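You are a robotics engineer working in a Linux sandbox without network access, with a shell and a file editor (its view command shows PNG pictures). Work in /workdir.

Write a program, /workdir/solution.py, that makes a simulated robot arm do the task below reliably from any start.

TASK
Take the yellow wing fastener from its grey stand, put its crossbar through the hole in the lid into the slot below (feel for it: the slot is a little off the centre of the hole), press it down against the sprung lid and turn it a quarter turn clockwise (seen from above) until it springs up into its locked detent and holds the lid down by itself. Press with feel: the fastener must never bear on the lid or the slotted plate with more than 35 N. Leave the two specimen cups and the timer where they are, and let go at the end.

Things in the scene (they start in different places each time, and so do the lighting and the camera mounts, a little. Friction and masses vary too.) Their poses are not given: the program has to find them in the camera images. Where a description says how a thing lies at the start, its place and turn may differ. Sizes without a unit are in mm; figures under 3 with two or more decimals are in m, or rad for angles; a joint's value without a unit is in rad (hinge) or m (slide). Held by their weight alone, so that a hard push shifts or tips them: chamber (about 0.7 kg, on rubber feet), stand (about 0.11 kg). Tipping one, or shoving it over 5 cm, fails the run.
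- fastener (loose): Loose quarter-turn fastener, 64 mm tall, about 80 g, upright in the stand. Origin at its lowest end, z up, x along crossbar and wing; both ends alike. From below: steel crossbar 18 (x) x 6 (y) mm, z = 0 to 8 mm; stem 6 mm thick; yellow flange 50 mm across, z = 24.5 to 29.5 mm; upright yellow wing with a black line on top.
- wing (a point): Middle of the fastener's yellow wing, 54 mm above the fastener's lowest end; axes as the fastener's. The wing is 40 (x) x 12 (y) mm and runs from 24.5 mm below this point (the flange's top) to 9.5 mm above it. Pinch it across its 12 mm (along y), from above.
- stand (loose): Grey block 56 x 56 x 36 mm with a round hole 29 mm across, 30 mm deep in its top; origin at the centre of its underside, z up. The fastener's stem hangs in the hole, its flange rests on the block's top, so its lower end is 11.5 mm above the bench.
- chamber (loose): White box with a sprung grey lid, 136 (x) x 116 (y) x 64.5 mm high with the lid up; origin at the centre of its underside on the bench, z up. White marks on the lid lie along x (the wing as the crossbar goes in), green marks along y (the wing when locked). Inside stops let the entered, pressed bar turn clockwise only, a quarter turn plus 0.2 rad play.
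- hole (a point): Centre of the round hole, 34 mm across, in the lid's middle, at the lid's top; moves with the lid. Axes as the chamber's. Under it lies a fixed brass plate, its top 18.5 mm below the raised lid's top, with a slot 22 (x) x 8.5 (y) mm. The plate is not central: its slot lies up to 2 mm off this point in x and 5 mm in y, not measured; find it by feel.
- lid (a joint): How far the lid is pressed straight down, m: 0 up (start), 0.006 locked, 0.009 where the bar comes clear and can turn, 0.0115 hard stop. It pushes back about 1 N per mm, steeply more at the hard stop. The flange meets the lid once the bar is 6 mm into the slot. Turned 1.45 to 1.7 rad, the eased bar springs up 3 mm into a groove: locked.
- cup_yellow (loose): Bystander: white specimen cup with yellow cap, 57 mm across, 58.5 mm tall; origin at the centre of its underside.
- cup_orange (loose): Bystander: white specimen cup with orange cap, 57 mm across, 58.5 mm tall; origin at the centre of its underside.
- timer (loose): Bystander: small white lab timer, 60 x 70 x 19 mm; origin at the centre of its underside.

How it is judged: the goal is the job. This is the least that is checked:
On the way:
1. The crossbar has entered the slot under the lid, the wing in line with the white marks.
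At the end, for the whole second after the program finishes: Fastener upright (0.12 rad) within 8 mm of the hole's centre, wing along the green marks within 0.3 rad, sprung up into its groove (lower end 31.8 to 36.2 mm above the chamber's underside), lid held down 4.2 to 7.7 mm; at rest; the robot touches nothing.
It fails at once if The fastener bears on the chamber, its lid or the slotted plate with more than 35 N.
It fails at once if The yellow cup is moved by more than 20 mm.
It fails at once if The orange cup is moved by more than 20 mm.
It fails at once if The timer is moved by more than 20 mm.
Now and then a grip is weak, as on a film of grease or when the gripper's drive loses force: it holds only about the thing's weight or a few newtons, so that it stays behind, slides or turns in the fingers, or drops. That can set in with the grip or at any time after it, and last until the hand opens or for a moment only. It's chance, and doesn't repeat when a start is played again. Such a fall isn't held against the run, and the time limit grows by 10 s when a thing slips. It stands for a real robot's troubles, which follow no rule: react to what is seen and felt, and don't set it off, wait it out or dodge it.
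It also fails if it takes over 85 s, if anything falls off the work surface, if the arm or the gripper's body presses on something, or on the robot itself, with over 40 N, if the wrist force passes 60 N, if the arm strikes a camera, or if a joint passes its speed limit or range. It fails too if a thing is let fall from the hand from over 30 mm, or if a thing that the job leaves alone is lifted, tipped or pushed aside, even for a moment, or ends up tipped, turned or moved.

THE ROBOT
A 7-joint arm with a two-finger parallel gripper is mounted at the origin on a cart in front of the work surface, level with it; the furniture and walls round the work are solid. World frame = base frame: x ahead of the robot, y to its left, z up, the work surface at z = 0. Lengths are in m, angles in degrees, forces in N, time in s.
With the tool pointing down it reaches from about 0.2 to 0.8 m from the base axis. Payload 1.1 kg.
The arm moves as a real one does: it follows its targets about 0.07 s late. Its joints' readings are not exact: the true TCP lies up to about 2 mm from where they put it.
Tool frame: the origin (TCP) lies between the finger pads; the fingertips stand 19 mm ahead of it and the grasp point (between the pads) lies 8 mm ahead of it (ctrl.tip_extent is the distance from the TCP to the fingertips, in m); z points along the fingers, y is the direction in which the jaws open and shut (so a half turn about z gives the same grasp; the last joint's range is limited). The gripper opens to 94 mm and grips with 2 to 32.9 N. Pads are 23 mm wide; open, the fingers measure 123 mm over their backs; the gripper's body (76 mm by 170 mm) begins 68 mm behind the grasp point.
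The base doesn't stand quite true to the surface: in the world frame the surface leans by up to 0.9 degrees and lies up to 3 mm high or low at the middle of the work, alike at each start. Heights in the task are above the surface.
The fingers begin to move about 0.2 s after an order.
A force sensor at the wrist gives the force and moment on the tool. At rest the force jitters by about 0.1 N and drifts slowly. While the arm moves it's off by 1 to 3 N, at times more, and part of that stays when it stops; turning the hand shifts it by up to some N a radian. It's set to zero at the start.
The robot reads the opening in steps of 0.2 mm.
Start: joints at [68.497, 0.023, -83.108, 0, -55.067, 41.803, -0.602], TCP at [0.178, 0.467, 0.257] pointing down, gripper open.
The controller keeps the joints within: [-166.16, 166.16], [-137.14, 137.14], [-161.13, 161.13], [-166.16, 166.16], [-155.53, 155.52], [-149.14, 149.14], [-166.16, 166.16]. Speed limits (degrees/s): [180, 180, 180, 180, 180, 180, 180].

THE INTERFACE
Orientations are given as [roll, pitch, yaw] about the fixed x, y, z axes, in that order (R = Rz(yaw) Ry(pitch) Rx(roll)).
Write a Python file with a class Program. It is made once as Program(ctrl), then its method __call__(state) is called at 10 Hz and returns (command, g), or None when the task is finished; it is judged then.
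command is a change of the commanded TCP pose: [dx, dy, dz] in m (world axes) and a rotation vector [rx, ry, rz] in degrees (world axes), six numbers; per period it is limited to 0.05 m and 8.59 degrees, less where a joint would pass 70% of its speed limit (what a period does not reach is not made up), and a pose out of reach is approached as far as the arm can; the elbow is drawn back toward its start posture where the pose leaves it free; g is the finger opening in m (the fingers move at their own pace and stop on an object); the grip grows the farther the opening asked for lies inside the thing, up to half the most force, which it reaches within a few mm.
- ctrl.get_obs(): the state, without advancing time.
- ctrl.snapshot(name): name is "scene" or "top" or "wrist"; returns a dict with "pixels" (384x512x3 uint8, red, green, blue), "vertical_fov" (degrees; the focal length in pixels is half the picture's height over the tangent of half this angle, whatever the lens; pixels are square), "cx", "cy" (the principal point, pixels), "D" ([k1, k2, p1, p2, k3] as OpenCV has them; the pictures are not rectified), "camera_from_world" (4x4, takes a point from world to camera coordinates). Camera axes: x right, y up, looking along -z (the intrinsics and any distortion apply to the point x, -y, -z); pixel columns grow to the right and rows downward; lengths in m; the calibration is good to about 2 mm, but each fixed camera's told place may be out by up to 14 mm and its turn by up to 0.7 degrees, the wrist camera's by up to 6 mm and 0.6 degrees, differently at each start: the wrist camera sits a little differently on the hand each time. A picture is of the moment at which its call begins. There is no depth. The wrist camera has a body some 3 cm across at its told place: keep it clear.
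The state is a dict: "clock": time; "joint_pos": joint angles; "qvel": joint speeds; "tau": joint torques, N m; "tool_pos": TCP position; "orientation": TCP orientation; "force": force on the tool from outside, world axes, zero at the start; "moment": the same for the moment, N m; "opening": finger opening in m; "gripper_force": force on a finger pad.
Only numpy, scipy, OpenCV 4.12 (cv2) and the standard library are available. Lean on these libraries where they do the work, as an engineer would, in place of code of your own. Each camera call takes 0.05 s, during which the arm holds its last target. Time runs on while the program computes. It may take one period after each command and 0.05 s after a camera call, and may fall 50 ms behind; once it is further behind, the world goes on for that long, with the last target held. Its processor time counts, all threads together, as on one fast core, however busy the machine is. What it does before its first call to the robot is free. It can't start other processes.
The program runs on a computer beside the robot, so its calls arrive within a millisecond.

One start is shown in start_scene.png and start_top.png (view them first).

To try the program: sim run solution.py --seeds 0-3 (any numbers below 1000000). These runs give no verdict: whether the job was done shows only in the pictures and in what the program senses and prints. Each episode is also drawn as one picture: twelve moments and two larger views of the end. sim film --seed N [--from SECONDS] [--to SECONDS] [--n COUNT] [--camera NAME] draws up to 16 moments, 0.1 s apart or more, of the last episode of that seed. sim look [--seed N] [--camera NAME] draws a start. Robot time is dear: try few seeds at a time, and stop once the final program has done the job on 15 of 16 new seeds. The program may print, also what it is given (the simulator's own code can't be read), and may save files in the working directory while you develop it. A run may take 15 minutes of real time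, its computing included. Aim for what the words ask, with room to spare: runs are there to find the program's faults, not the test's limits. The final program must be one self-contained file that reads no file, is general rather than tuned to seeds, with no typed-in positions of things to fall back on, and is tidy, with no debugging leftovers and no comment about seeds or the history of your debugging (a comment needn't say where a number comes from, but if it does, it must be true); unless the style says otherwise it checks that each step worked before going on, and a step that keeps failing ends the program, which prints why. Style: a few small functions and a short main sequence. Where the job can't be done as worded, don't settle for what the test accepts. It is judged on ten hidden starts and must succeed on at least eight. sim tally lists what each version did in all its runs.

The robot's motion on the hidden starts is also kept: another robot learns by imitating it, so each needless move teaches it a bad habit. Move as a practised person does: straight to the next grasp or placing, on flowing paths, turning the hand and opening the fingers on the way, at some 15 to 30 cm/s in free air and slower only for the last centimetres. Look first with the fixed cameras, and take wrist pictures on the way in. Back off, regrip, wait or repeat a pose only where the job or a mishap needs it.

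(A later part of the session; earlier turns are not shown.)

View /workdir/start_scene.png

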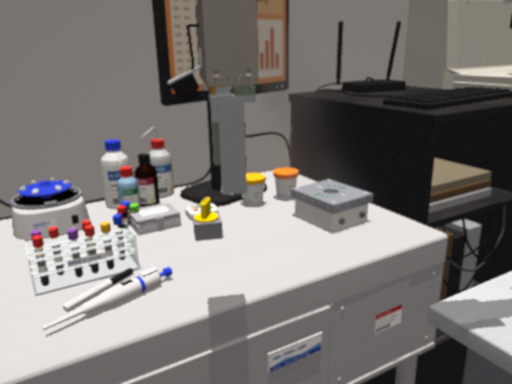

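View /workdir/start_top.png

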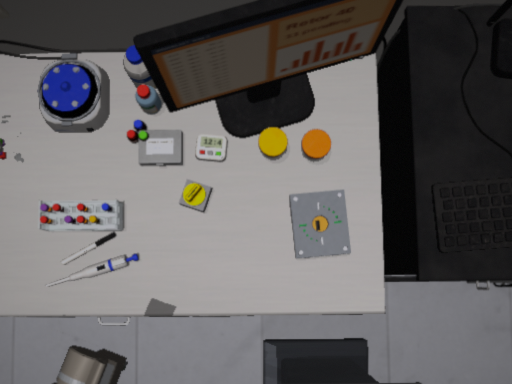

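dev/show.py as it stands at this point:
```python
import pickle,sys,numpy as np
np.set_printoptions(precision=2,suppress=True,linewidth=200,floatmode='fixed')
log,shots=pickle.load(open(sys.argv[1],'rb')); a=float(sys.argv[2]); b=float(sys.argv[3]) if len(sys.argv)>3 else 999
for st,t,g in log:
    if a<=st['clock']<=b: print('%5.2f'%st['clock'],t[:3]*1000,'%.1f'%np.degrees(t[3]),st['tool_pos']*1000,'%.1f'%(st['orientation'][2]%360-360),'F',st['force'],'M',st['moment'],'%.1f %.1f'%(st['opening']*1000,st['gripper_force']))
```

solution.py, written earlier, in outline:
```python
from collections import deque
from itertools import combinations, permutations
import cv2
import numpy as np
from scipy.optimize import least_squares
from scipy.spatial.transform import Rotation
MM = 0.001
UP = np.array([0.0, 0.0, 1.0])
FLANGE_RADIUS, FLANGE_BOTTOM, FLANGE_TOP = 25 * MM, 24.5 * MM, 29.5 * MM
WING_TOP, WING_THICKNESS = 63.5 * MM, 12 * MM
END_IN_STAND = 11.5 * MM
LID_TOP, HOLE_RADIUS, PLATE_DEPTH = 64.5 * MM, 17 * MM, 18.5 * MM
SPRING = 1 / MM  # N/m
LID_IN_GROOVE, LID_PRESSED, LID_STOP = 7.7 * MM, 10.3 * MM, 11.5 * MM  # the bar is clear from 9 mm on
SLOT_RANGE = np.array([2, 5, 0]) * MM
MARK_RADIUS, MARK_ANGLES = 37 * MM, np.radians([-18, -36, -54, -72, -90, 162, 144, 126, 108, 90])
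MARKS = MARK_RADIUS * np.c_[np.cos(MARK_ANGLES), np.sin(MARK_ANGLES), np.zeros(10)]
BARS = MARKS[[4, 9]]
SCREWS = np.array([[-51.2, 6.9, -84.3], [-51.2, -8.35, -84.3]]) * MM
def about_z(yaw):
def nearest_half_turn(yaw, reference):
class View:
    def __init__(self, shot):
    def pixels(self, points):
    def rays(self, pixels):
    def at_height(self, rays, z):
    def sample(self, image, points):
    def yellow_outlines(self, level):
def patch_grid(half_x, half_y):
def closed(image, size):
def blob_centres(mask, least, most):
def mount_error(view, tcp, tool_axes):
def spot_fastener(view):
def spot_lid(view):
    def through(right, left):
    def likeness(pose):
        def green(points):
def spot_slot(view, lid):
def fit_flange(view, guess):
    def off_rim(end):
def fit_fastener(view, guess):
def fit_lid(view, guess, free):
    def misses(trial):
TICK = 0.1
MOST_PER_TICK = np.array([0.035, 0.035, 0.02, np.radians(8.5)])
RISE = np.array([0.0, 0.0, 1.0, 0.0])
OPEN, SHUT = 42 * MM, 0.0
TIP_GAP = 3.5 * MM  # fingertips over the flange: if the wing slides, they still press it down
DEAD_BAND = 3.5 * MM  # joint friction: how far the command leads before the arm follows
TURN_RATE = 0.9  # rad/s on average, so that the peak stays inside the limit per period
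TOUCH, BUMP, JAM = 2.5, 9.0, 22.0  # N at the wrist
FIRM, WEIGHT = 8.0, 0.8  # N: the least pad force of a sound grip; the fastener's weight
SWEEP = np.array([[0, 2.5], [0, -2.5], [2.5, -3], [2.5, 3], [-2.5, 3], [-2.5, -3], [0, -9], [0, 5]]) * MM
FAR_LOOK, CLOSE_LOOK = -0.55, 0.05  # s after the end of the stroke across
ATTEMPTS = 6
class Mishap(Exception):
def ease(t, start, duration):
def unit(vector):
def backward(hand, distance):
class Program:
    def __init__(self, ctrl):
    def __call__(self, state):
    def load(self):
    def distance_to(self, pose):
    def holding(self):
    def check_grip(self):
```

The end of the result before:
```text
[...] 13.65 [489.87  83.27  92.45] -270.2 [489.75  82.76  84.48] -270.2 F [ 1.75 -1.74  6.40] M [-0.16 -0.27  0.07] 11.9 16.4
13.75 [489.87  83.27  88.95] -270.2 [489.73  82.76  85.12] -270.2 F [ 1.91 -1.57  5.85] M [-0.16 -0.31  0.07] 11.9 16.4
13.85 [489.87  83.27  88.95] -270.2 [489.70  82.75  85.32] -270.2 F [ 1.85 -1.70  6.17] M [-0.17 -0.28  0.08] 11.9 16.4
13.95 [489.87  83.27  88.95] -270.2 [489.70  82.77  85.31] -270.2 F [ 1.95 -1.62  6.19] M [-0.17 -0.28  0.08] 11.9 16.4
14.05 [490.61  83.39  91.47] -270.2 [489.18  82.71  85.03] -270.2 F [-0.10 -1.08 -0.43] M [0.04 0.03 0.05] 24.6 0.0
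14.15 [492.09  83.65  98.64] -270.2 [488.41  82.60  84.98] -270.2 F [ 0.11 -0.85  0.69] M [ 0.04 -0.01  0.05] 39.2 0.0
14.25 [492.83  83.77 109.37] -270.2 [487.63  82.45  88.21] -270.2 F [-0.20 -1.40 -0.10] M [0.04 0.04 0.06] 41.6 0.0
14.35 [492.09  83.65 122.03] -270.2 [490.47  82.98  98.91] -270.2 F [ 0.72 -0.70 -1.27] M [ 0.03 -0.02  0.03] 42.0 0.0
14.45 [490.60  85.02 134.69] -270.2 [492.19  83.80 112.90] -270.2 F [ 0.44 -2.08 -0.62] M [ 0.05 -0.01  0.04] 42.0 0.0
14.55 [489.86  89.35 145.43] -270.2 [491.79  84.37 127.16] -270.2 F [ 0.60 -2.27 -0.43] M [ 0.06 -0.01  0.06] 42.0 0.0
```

```bash
cd /workdir && python3 dev/show.py dev/r_87268.pkl 7.4 10.4 | cut -c1-150
```

```text
 7.45 [506.02 144.56 143.50] -181.3 [515.45 186.95 149.18] -181.7 F [-0.46  0.39 -1.01] M [ 0.01  0.02 -0.00] 11.9 16.4
 7.55 [501.30 124.86 143.56] -180.9 [510.21 163.23 149.18] -181.2 F [ 1.44  0.29 -2.77] M [ 0.01  0.03 -0.01] 11.9 16.4
 7.70 [496.89 107.70 143.71] -180.6 [506.00 140.79 148.65] -180.7 F [ 1.59  1.57 -1.06] M [ 0.12 -0.05 -0.01] 11.9 16.4
 7.80 [493.25  94.16 143.06] -180.4 [500.87 122.55 147.55] -180.4 F [ 0.77 -1.55 -0.06] M [0.01 0.04 0.02] 11.9 16.4
 7.90 [490.86  85.27 139.33] -180.3 [496.77 106.15 147.58] -180.2 F [-0.12 -0.77 -0.34] M [0.00 0.02 0.00] 11.9 16.4
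 8.00 [489.96  81.57 133.03] -180.2 [493.97  93.50 145.76] -180.2 F [-0.34 -1.07 -1.48] M [-0.01  0.02  0.00] 11.9 16.4
 8.10 [489.92  81.36 125.43] -180.2 [491.26  85.26 139.94] -180.2 F [-0.29 -0.24  0.31] M [-0.03  0.03  0.02] 11.9 16.4
 8.20 [489.89  81.30 118.00] -180.2 [488.79  81.85 133.37] -180.2 F [ 0.09 -1.10 -1.50] M [-0.00  0.05  0.00] 11.9 16.4
 8.35 [489.82  81.17 112.11] -180.2 [490.23  81.85 126.72] -180.2 F [-0.04  0.66 -0.60] M [ 0.01  0.00 -0.01] 11.9 16.4
 8.45 [489.74  81.02 108.89] -180.2 [490.39  81.86 118.98] -180.2 F [-0.06  0.09 -1.38] M [ 0.02  0.01 -0.01] 11.9 16.4
 8.55 [489.69  80.93 108.50] -180.2 [489.42  81.72 112.21] -180.2 F [-0.26 -0.22 -0.42] M [0.02 0.02 0.00] 11.9 16.4
 8.65 [489.68  80.91 108.50] -180.2 [489.27  81.69 109.35] -180.2 F [ 0.06 -0.03 -1.15] M [ 0.01  0.01 -0.00] 11.9 16.4
 8.75 [489.68  80.91 107.00] -180.2 [489.60  81.75 109.24] -180.2 F [ 0.35 -0.25 -0.72] M [0.00 0.01 0.02] 11.9 16.4
 8.85 [489.68  80.91 105.50] -180.2 [490.05  81.39 109.26] -180.2 F [ 0.59 -0.18 -0.96] M [-0.00  0.04  0.02] 11.9 16.4
 8.95 [489.68  80.91 104.00] -180.2 [490.33  81.13 107.85] -180.2 F [ 0.17 -0.92 -1.52] M [0.02 0.02 0.01] 11.9 16.4
 9.05 [489.68  80.91 102.50] -180.2 [489.90  81.03 105.79] -180.2 F [-0.40 -0.35 -1.11] M [ 0.02  0.02 -0.01] 11.9 16.4
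 9.15 [489.68  80.91 101.00] -180.2 [489.87  81.03 104.15] -180.2 F [-0.15 -0.75 -1.38] M [ 0.05  0.02 -0.01] 11.9 16.4
 9.25 [489.68  80.91  99.50] -180.2 [489.90  81.03 102.67] -180.2 F [ 0.78 -0.52 -1.27] M [0.05 0.03 0.02] 11.9 16.4
 9.35 [489.68  80.91  98.00] -180.2 [489.92  81.05 101.19] -180.2 F [ 0.52 -0.41 -1.28] M [0.02 0.02 0.04] 11.9 16.4
 9.45 [489.68  80.91  96.50] -180.2 [489.92  81.05  99.71] -180.2 F [ 0.09 -0.53 -0.79] M [0.01 0.02 0.00] 11.9 16.4
 9.55 [489.68  80.91  95.00] -180.2 [489.93  81.04  98.22] -180.2 F [-0.42  0.04  0.83] M [0.02 0.04 0.01] 11.9 16.4
 9.65 [489.88  81.48  93.50] -180.2 [490.49  81.22  97.21] -180.2 F [ 0.94  2.04 -0.29] M [0.57 0.01 0.02] 11.9 16.4
 9.75 [489.95  82.07  92.00] -180.2 [490.45  81.24  95.42] -180.2 F [ 0.44  2.44 -0.61] M [0.75 0.02 0.00] 11.9 16.4
 9.85 [489.95  82.67  90.50] -180.2 [490.52  81.27  93.79] -180.2 F [ 0.06  2.44 -0.34] M [ 0.76  0.02 -0.01] 11.9 16.4
 9.95 [489.87  83.27  89.00] -180.2 [490.58  81.28  92.24] -180.3 F [-0.31  2.64  0.70] M [0.77 0.04 0.00] 11.9 16.4
10.05 [489.87  83.27  87.50] -180.2 [490.65  81.29  90.97] -180.4 F [-0.18  2.70  1.56] M [0.73 0.11 0.01] 11.9 16.4
10.15 [489.87  83.27  86.13] -180.2 [490.70  81.31  89.69] -180.5 F [-0.41  2.62  3.06] M [0.72 0.17 0.00] 11.9 16.4
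10.25 [489.87  83.27  84.71] -180.2 [490.66  81.65  88.28] -180.4 F [ 0.38 -1.77  2.45] M [-0.26  0.06  0.03] 11.9 16.4
10.35 [489.87  83.27  83.55] -180.2 [490.62  82.19  86.95] -180.4 F [-0.32 -1.85  4.35] M [-0.37  0.09  0.01] 11.9 16.4
```

```bash
cd /workdir && sim run solution.py --seeds 500-507
```

```text
seed 500: ran (14.2 s)
  peaks (forces smoothed over 0.04 s; joint_speed as a share of its limit): {'wrist_N': 11.11, 'joint_speed': 0.41}
  printed:
    Locked.
seed 501: ran (13.7 s)
  peaks (forces smoothed over 0.04 s; joint_speed as a share of its limit): {'wrist_N': 10.35, 'joint_speed': 0.41}
  printed:
    Locked.
seed 502: ran (14.2 s)
  peaks (forces smoothed over 0.04 s; joint_speed as a share of its limit): {'wrist_N': 9.78, 'joint_speed': 0.41}
  printed:
    Locked.
seed 503: ran (13.8 s)
  peaks (forces smoothed over 0.04 s; joint_speed as a share of its limit): {'wrist_N': 9.51, 'joint_speed': 0.41}
  printed:
    Locked.
seed 504: ran (14.1 s)
  peaks (forces smoothed over 0.04 s; joint_speed as a share of its limit): {'wrist_N': 9.59, 'joint_speed': 0.41}
  printed:
    Locked.
seed 505: ran (14.0 s)
  peaks (forces smoothed over 0.04 s; joint_speed as a share of its limit): {'wrist_N': 9.54, 'joint_speed': 0.41}
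  printed:
    Locked.
seed 506: ran (14.0 s)
  peaks (forces smoothed over 0.04 s; joint_speed as a share of its limit): {'wrist_N': 10.07, 'joint_speed': 0.41}
  printed:
    Locked.
seed 507: ran (13.7 s)
  peaks (forces smoothed over 0.04 s; joint_speed as a share of its limit): {'wrist_N': 9.99, 'joint_speed': 0.41}
  printed:
    Locked.
seed 500 drawn, picture: /workdir/pics/film_97_500.png
seed 501 drawn, picture: /workdir/pics/film_97_501.png
seed 502 drawn, picture: /workdir/pics/film_97_502.png
seed 503 drawn, picture: /workdir/pics/film_97_503.png
seed 504 drawn, picture: /workdir/pics/film_97_504.png
seed 505 drawn, picture: /workdir/pics/film_97_505.png
seed 506 drawn, picture: /workdir/pics/film_97_506.png
seed 507 drawn, picture: /workdir/pics/film_97_507.png
8 run
```

```bash
cd /workdir && sim run solution.py --seeds 508-515 | grep -v 'printed:'; sim tally | tail -4; awk 'length>120' solution.py
```

View /workdir/pics/film_97_500.png

```text
seed 508: ran (14.2 s)
  peaks (forces smoothed over 0.04 s; joint_speed as a share of its limit): {'wrist_N': 9.77, 'joint_speed': 0.41}
    Locked.
seed 509: ran (12.9 s)
  peaks (forces smoothed over 0.04 s; joint_speed as a share of its limit): {'wrist_N': 9.83, 'joint_speed': 0.41}
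    Locked.
seed 510: ran (40.35 s)
  peaks (forces smoothed over 0.04 s; joint_speed as a share of its limit): {'wrist_N': 16.79, 'joint_speed': 0.4}
    At 8.9 s: the fastener jams.
    At 14.8 s: the fastener jams.
    At 20.9 s: the fastener jams.
    At 27.1 s: the fastener jams.
    At 37.9 s: the hand struck something.
    Stopped: not locked after 6 attempts.
seed 511: ran (15.4 s)
  peaks (forces smoothed over 0.04 s; joint_speed as a share of its limit): {'wrist_N': 10.3, 'joint_speed': 0.41}
    At 3.5 s: the grip is weak.
    Locked.
seed 512: ran (13.9 s)
  peaks (forces smoothed over 0.04 s; joint_speed as a share of its limit): {'wrist_N': 9.86, 'joint_speed': 0.41}
    Locked.
seed 513: ran (13.7 s)
  peaks (forces smoothed over 0.04 s; joint_speed as a share of its limit): {'wrist_N': 10.98, 'joint_speed': 0.41}
    Locked.
seed 514: ran (13.6 s)
  peaks (forces smoothed over 0.04 s; joint_speed as a share of its limit): {'wrist_N': 9.72, 'joint_speed': 0.41}
    Locked.
seed 515: ran (15.7 s)
  peaks (forces smoothed over 0.04 s; joint_speed as a share of its limit): {'wrist_N': 13.19, 'joint_speed': 0.41}
    Locked.
seed 508 drawn, picture: /workdir/pics/film_105_508.png
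seed 509 drawn, picture: /workdir/pics/film_105_509.png
seed 510 drawn, picture: /workdir/pics/film_105_510.png
seed 511 drawn, picture: /workdir/pics/film_105_511.png
seed 512 drawn, picture: /workdir/pics/film_105_512.png
seed 513 drawn, picture: /workdir/pics/film_105_513.png
seed 514 drawn, picture: /workdir/pics/film_105_514.png
seed 515 drawn, picture: /workdir/pics/film_105_515.png
8 run
version 18, dev/run.py: 13 runs, on seeds 206,300,315,342,358,400-407; peak wrist force 12 N, highest fall 0 mm, largest shift of a thing to be left alone 3 mm
version 19, dev/run.py: 3 runs, on seeds 400,403,406; peak wrist force 11 N, highest fall 0 mm, largest shift of a thing to be left alone 0 mm
version 20, dev/run.py: 1 runs, on seeds 406; peak wrist force 10 N, highest fall 0 mm, largest shift of a thing to be left alone 0 mm
version 21, solution.py as it stands: 16 runs, on seeds 500-515; peak wrist force 17 N, highest fall 0 mm, largest shift of a thing to be left alone 3 mm
```

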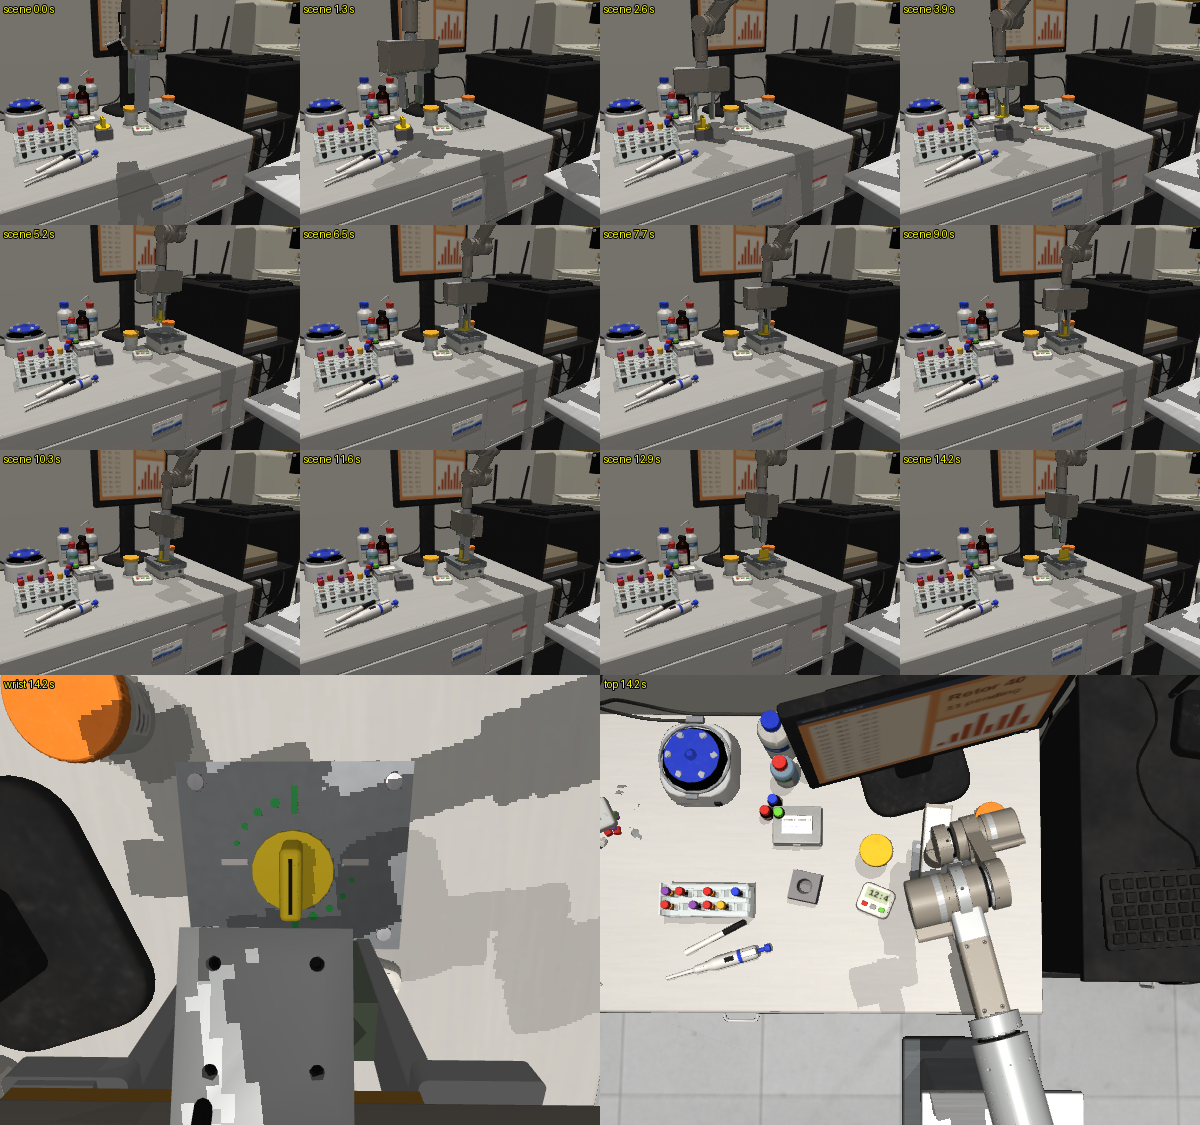

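```bash
cd /workdir && python3 - <<'E'
import cv2,glob,numpy as np
ims=[]
for s in range(500,516):
    f=glob.glob(f'pics/film_*_{s}.png')[-1]; im=cv2.imread(f)[675+50:675+320,150:450].copy()
    cv2.putText(im,str(s),(5,22),0,.7,(0,0,255),2); ims.append(im)
cv2.imwrite('dev/m.png',np.vstack([np.hstack(ims[i:i+4]) for i in range(0,16,4)]))
E
sim film --seed 510 --from 5.5 --to 13 --n 16 --camera wrist
```

View /workdir/dev/m.png

View /workdir/pics/film_105_510.png

```text
picture: /workdir/pics/part_5_510.png
```

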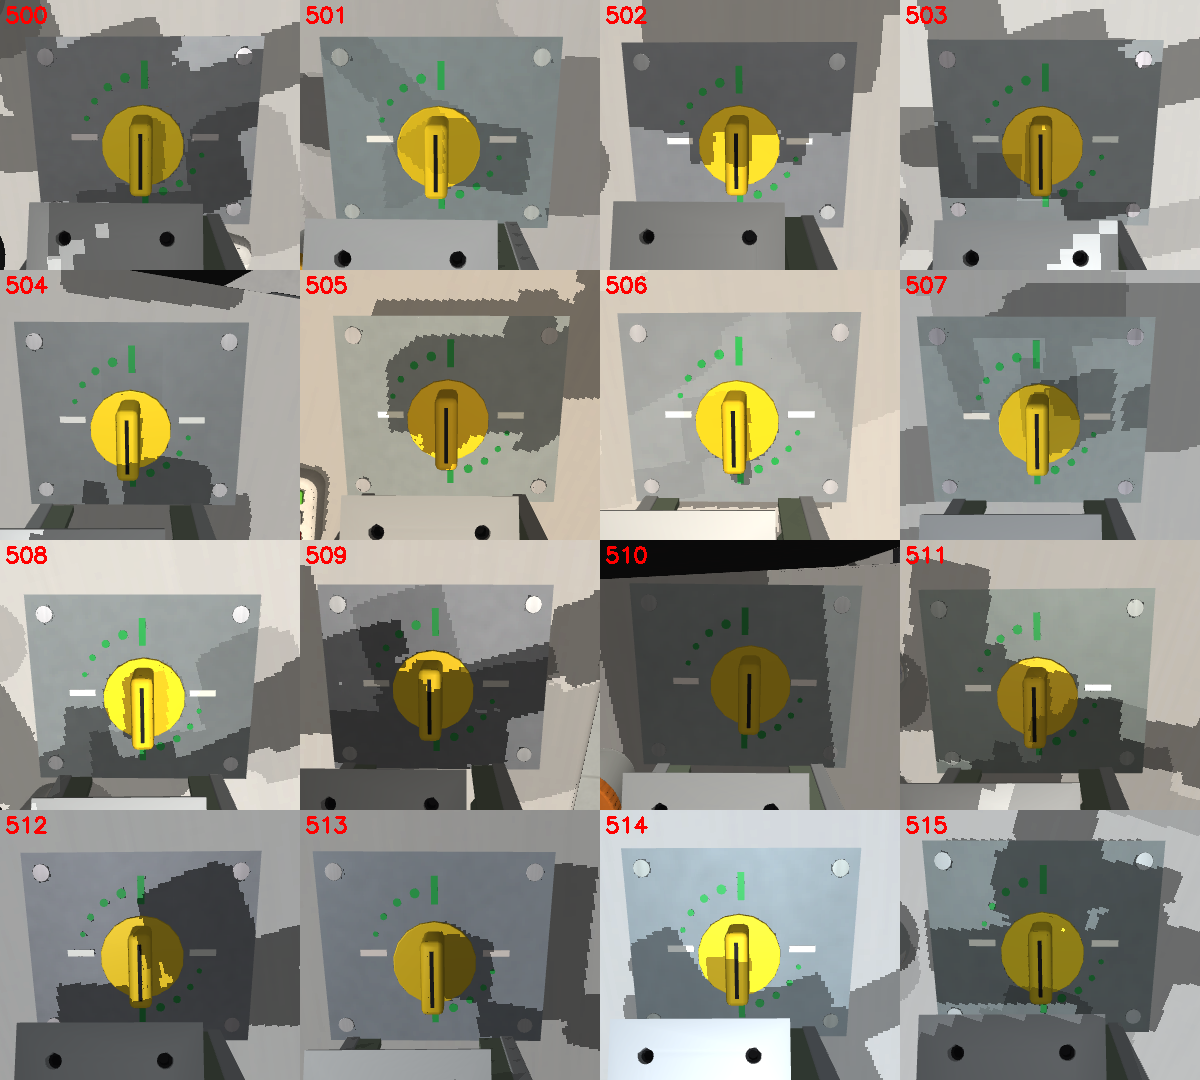

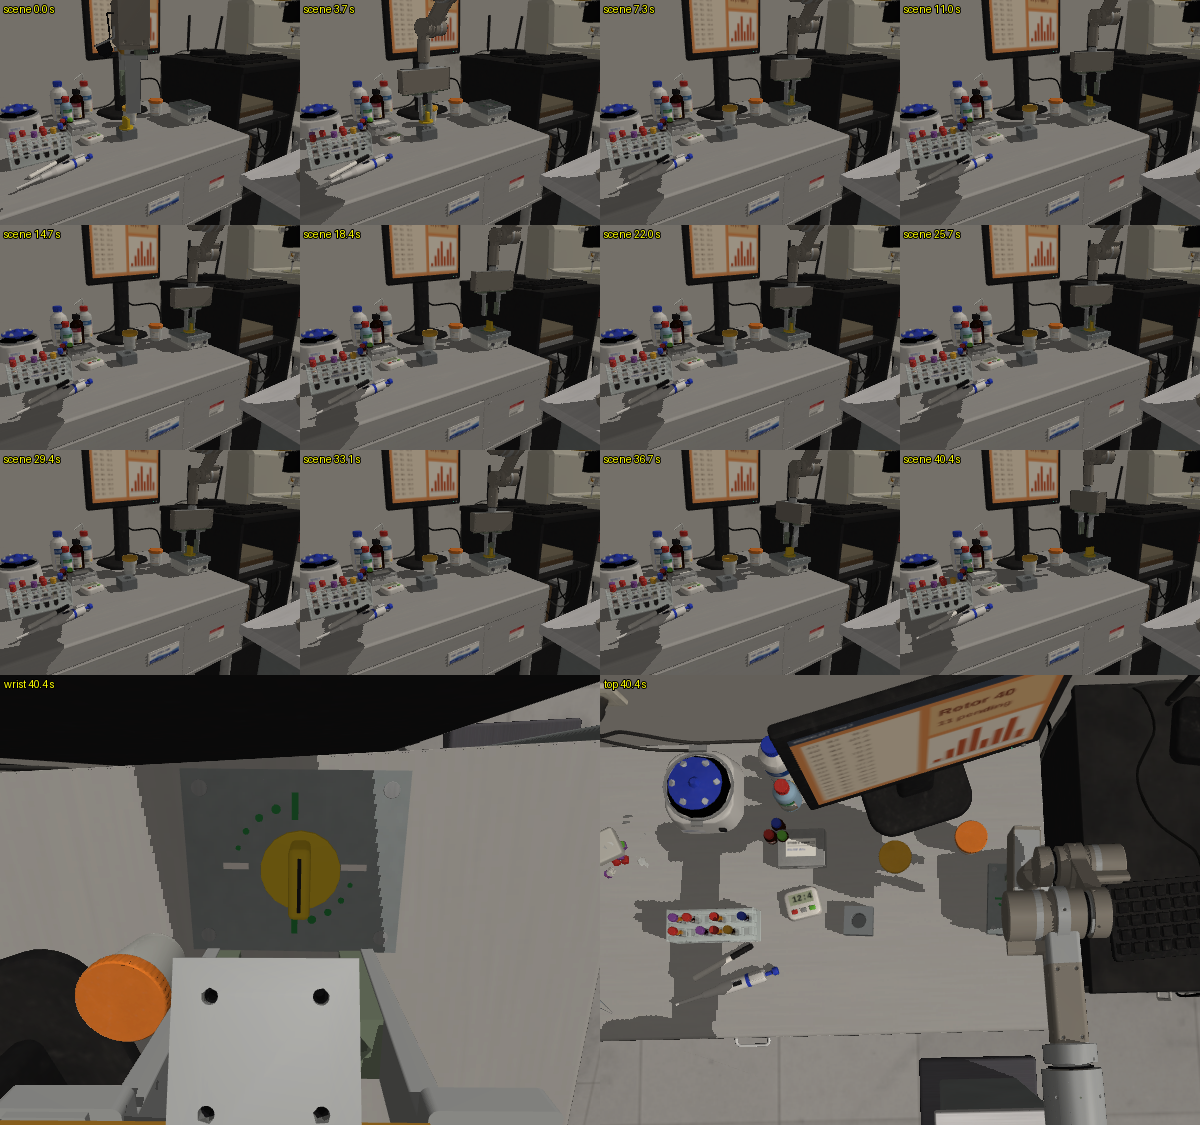

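```bash
cd /workdir && sim film --seed 510 --from 8.0 --to 9.2 --n 4 --camera top; sim film --seed 510 --from 8.0 --to 9.2 --n 4 --camera scene; cat dev/topall.py dev/wall.py dev/snap.py; ls dev | head -80; ls dev/*.pkl | wc -l
```

View /workdir/pics/part_5_510.png

```text
picture: /workdir/pics/part_6_510.png
picture: /workdir/pics/part_7_510.png
import sys,pickle,glob,time; sys.path.insert(0,'.')
import numpy as np
src=open('solution.py').read().replace("    if pose is None or likeness","    SC[:]=sorted([likeness(p) for p in poses])[::-1]\n    if pose is None or likeness").replace("    return max(found, key=lambda item: item[0])[1]","    FC[:]=[f[0] for f in found]\n    return max(found, key=lambda item: item[0])[1]")
SC=[];FC=[]; exec(src)
np.set_printoptions(precision=1,suppress=True,linewidth=200)
base=pickle.load(open('dev/s_0.pkl','rb'))['top']
shots=[(f[-7:-4],dict(base,pixels=cv2.imread(f)[:,:,::-1])) for f in sorted(glob.glob('dev/tops/*'))]+[(f[4:-4],pickle.load(open(f,'rb'))[1][0][2]) for f in glob.glob('dev/r_*')]
ims=[];rows=[]
for n,s in shots:
    t=time.process_time(); v=View(s); F=spot_fastener(v); L=spot_lid(v)
    if F is None or L is None: print(n,'FAIL',F,L,SC); continue
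    sl=spot_slot(v,L); rows.append((n,SC[0],SC[1] if len(SC)>1 else 0,len(FC),np.median(v.sample(v.yellow,F[:3]+.03*UP+patch_grid(15,15))),*F[:2]*1e3,np.degrees(F[3]),*L[:2]*1e3,np.degrees(L[3]),*sl[:2]*1e3,time.process_time()-t))
    g=np.mgrid[-48:48,-48:48,0:1].reshape(3,-1).T*MM
    ims.append(np.hstack([np.uint8(v.sample(v.rgb,p[:3]+h*UP+g@about_z(p[3]).T).reshape(96,96,3)[:,a:96-a,::-1]) for p,h,a in ((F,.03,16),(L,0,0))]))
R=np.array([r[1:] for r in rows]); np.set_printoptions(precision=3); print(len(R),'\nmin',R.min(0),'\nmax',R.max(0))
ims+=[ims[0]*0]*(-len(ims)%10); cv2.imwrite('dev/m.png',np.vstack([np.hstack(ims[i:i+10]) for i in range(0,len(ims),10)]))
for k,name,sg in ((4,'Fx',-1),(5,'Fy',-1),(6,'Fyaw',1),(7,'Lx',-1),(8,'Ly',1),(3,'yellow',1)):
    print(name,[(rows[i][0],R[i,4:10].round().tolist()) for i in np.argsort(sg*R[:,k])[:3]])
ims=[]
for n in ('300','329','358'):
    v=View(dict(shots)[n]); ims.append(np.uint8(v.rgb[90:320,120:400,::-1]))
    for o in v.yellow_outlines():
        c,r=cv2.minEnclosingCircle(np.float32(v.at_height(v.rays(o),.041)[:,:2]/MM)); print(n,np.round(c),round(r,1),np.median(v.sample(v.yellow,np.r_[np.array(c)*MM,.041]+patch_grid(15,15))))
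cv2.imwrite('dev/m.png',cv2.resize(np.hstack(ims),None,fx=2,fy=2))
import sys,pickle,glob,time; sys.path.insert(0,'.')
import numpy as np
from solution import *
np.set_printoptions(precision=1,suppress=True,linewidth=200)
def ax(st): return Rotation.from_euler('xyz',st['orientation'],degrees=True).as_matrix()
for f in sorted(glob.glob('dev/r_*.pkl')):
    log,shots=pickle.load(open(f,'rb')); top=View(shots[0][2]); L=spot_lid(top); F=spot_fastener(top); o=''
    def V(k):
        n,st,s=shots[k]; v=View(s); v.eye=v.eye+ax(st)@mount_error(v,st['tool_pos'],ax(st)); return v
    t=time.process_time(); a=fit_flange(V(1),F); b=fit_fastener(V(2),F if a is None else a); t=time.process_time()-t
    pl=lambda e:e[2]*1e3-(63.0-.0087*(e[0]*1e3-548)-.0065*(e[1]*1e3-58)-53)
    if b is not None: L[:2]+=b[:2]-F[:2]
    l=fit_lid(V(-1),L-[0,0,.006,0],4); p=fit_fastener(V(-1),L-[0,0,.0305,0])
    print(f[6:-4].ljust(6),'far',a is not None,'close',None if b is None else np.r_[pl(b),np.degrees(nearest_half_turn(b[3],0)),np.degrees(nearest_half_turn(F[3]-b[3],0))],'end',None if p is None or l is None else np.r_[(p[2]-l[2])*1e3+24.5,np.degrees(nearest_half_turn(p[3]-l[3]-np.pi/2,0))],round(t,2))
import numpy as np, pickle, time, os
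class Program:
    def __init__(s, ctrl):
        s.c=ctrl
    def __call__(s, st):
        d={n:s.c.snapshot(n) for n in ('top','scene','wrist')}
        d['st']=st
        n=len([f for f in os.listdir('/workdir/dev') if f.startswith('s_')])
        pickle.dump(d,open('/workdir/dev/s_%d.pkl'%n,'wb'))
        if n==0:
            print(st, s.c.tip_extent)
            for k in ('top','scene','wrist'): print(k,{a:b for a,b in d[k].items() if a!='pixels'}, np.linalg.inv(d[k]['camera_from_world']))
        return None
ba.py
blur.py
c_39426.pkl
c_54916.pkl
c_63029.pkl
cal.py
cal2.py
f_0.pkl
f_1.pkl
fin.py
fly.py
geo.py
go.sh
inj.py
inj2.py
inj3.py
inj_slot.py
logger.py
m.png
m.py
m2.png
m2.py
m3.py
m4.py
ortho.py
r_1037.pkl
r_12069.pkl
r_12212.pkl
r_14382.pkl
r_15486.pkl
r_15770.pkl
r_18407.pkl
r_19871.pkl
r_2222.pkl
r_229.pkl
r_24456.pkl
r_26697.pkl
r_31035.pkl
r_31323.pkl
r_3505.pkl
r_39426.pkl
r_50438.pkl
r_54435.pkl
r_54916.pkl
r_59458.pkl
r_63029.pkl
r_66520.pkl
r_67678.pkl
r_72025.pkl
r_72265.pkl
r_73391.pkl
r_76619.pkl
r_76679.pkl
r_79253.pkl
r_80698.pkl
r_86880.pkl
r_86920.pkl
r_87268.pkl
r_87624.pkl
r_88012.pkl
r_89566.pkl
r_90890.pkl
r_92626.pkl
r_92832.pkl
r_96905.pkl
r_98326.pkl
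rim.py
run.py
s_0.pkl
s_1.pkl
s_10.pkl
s_11.pkl
s_2.pkl
s_3.pkl
s_4.pkl
s_5.pkl
s_6.pkl
s_7.pkl
s_8.pkl
s_9.pkl
60
```

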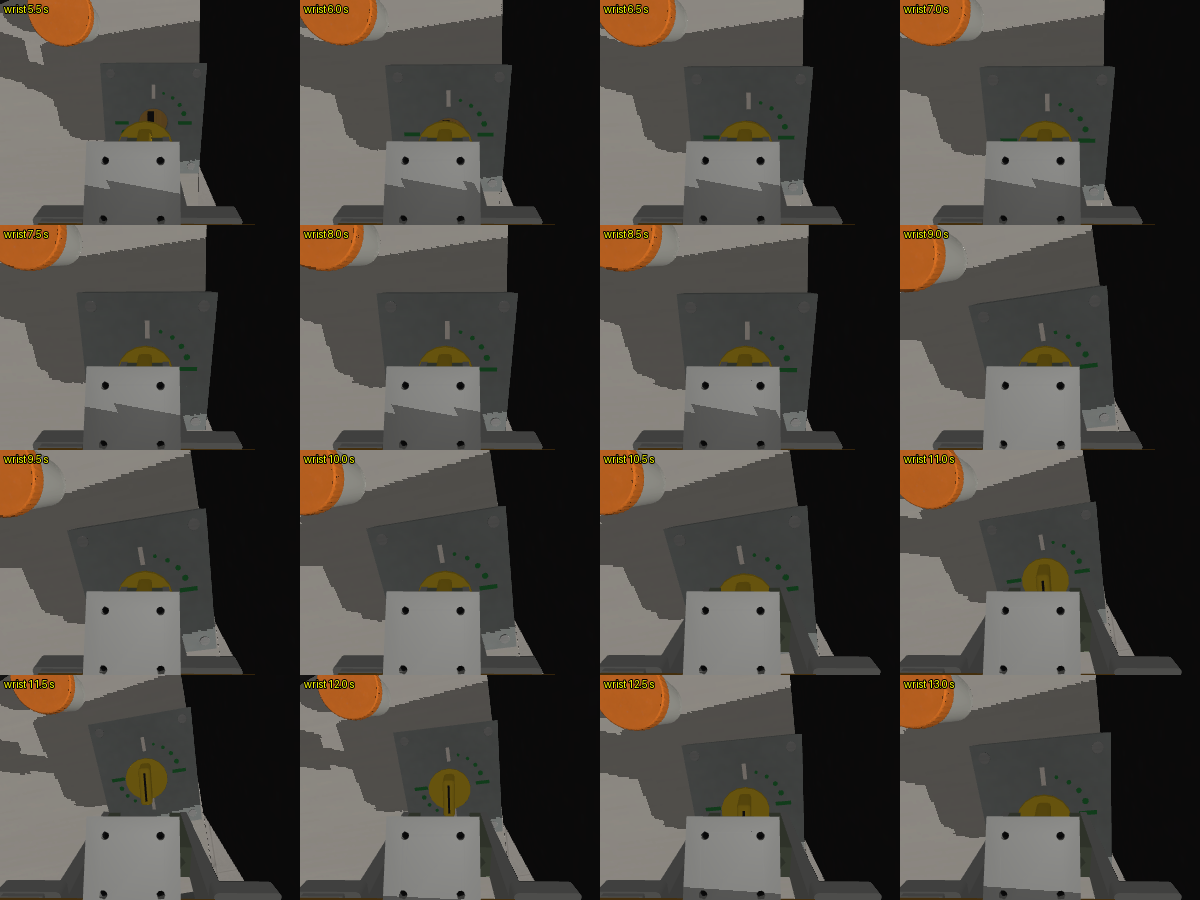

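```bash
cd /workdir && sim look --seed 510 --camera top; ls -t pics | head -2; python3 - <<'E'
import sys,pickle,glob,os; sys.path.insert(0,'.')
from solution import *
base=pickle.load(open('dev/s_0.pkl','rb'))['top']
f=max(glob.glob('pics/*'),key=os.path.getmtime); im=cv2.imread(f); print(f,im.shape)
if im.shape[:2]!=(384,512): im=cv2.resize(im,(512,384),interpolation=cv2.INTER_AREA)
print('510',spot_lid(View(dict(base,pixels=im[:,:,::-1]))))
shots=[(f[-7:-4],dict(base,pixels=cv2.imread(f)[:,:,::-1])) for f in sorted(glob.glob('dev/tops/*'))]+[(f[4:-4],pickle.load(open(f,'rb'))[1][0][2]) for f in glob.glob('dev/r_*')]
r=sorted((round(spot_lid(View(s))[1]*1e3),n) for n,s in shots); print(len(r),r[:12],r[-1])
E
```

View /workdir/pics/part_7_510.png

```text
picture: /workdir/pics/look_75.png
look_75.png
part_7_510.png
pics/look_75.png (384, 512, 3)
510 [ 5.54527382e-01  5.11941774e-04  6.45000000e-02 -3.59541464e-02]
111 [(-11, 'r_2222'), (-4, '351'), (-4, 'r_86880'), (5, 'r_14382'), (8, '316'), (10, 'r_15770'), (18, '334'), (20, '341'), (21, '344'), (25, 'r_18407'), (32, '336'), (33, 'r_54435')] (214, '311')
```

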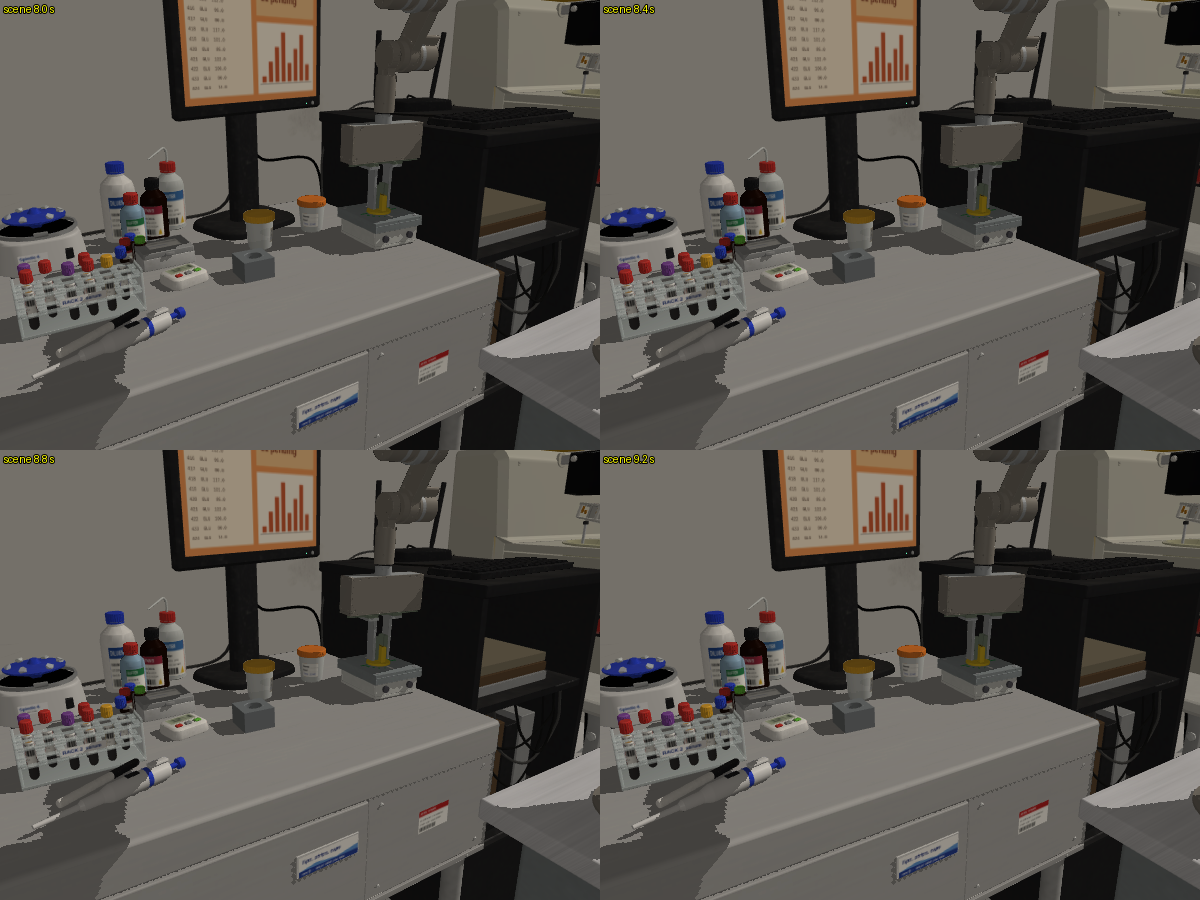

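```bash
cd /workdir && python3 - <<'E'
import pickle,numpy as np
np.set_printoptions(precision=2,suppress=True,linewidth=200)
for n in ('2222','86880','14382','15770','18407'):
    log,_=pickle.load(open(f'dev/r_{n}.pkl','rb'))
    L=[st for st,t,g in log if st['force'][2]>5 and st['tool_pos'][1]<.1]
    if L: print(n,'end',log[-1][0]['clock'],'tcp',L[0]['tool_pos']*1e3,'yaw',L[0]['orientation'][2],L[-1]['orientation'][2],'maxMz',max(abs(s['moment'][2]) for s in L),'maxFy',max(abs(s['force'][1]) for s in L))
E
```

View /workdir/pics/part_6_510.png

```text
86880 end 13.3 tcp [624.68   9.14  85.1 ] yaw 178.50405754906512 88.7110342417773 maxMz 0.06444437882055734 maxFy 5.42206649237578
14382 end 12.55 tcp [559.14  -0.87  87.58] yaw -176.8075802570733 93.36319010584657 maxMz 0.09902243565701534 maxFy 1.7254575128479415
15770 end 12.85 tcp [505.51  20.89  87.09] yaw -177.18305079870194 93.02776539695226 maxMz 0.06327915937120868 maxFy 4.827045293674198
18407 end 12.75 tcp [518.12  30.42  85.21] yaw -165.23750300891498 104.94035921001671 maxMz 0.09465427851818736 maxFy 2.1157083146852322
```

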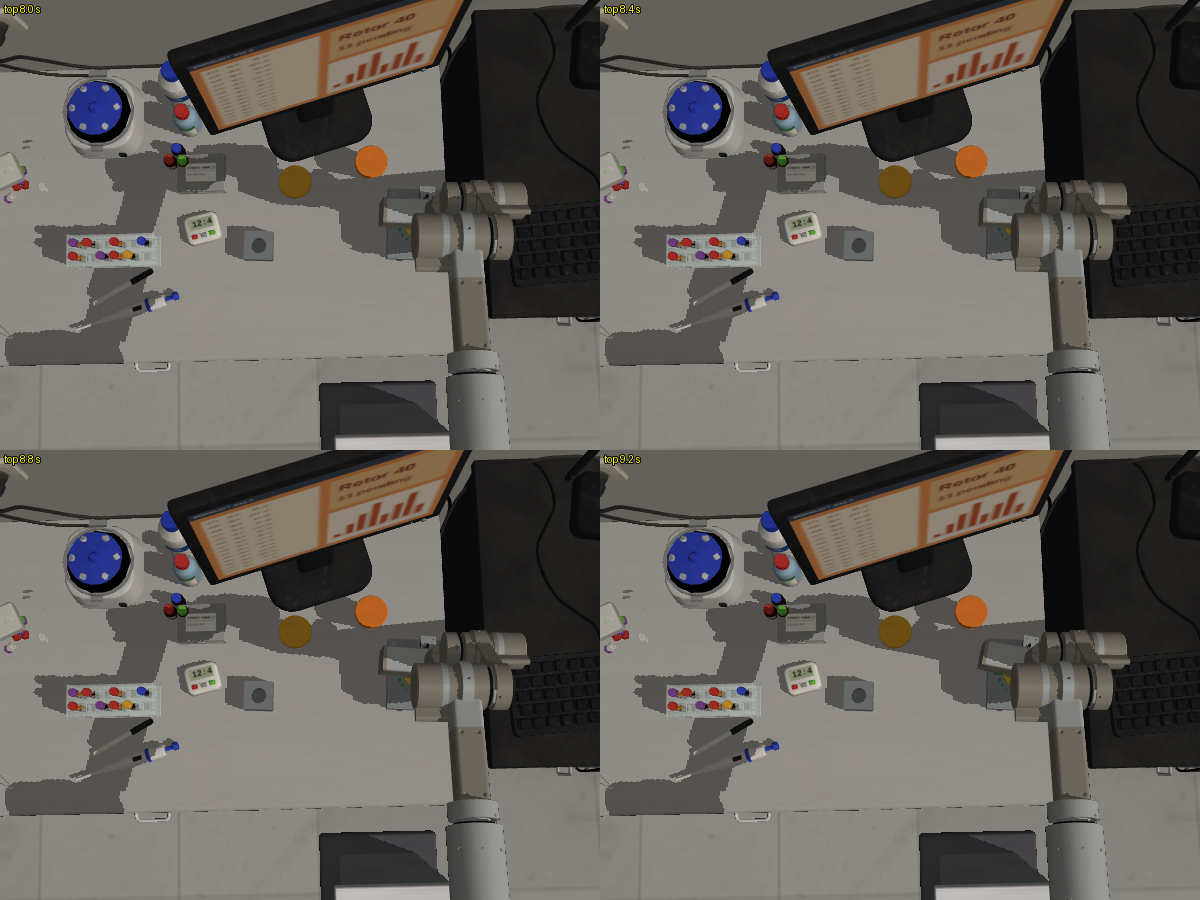

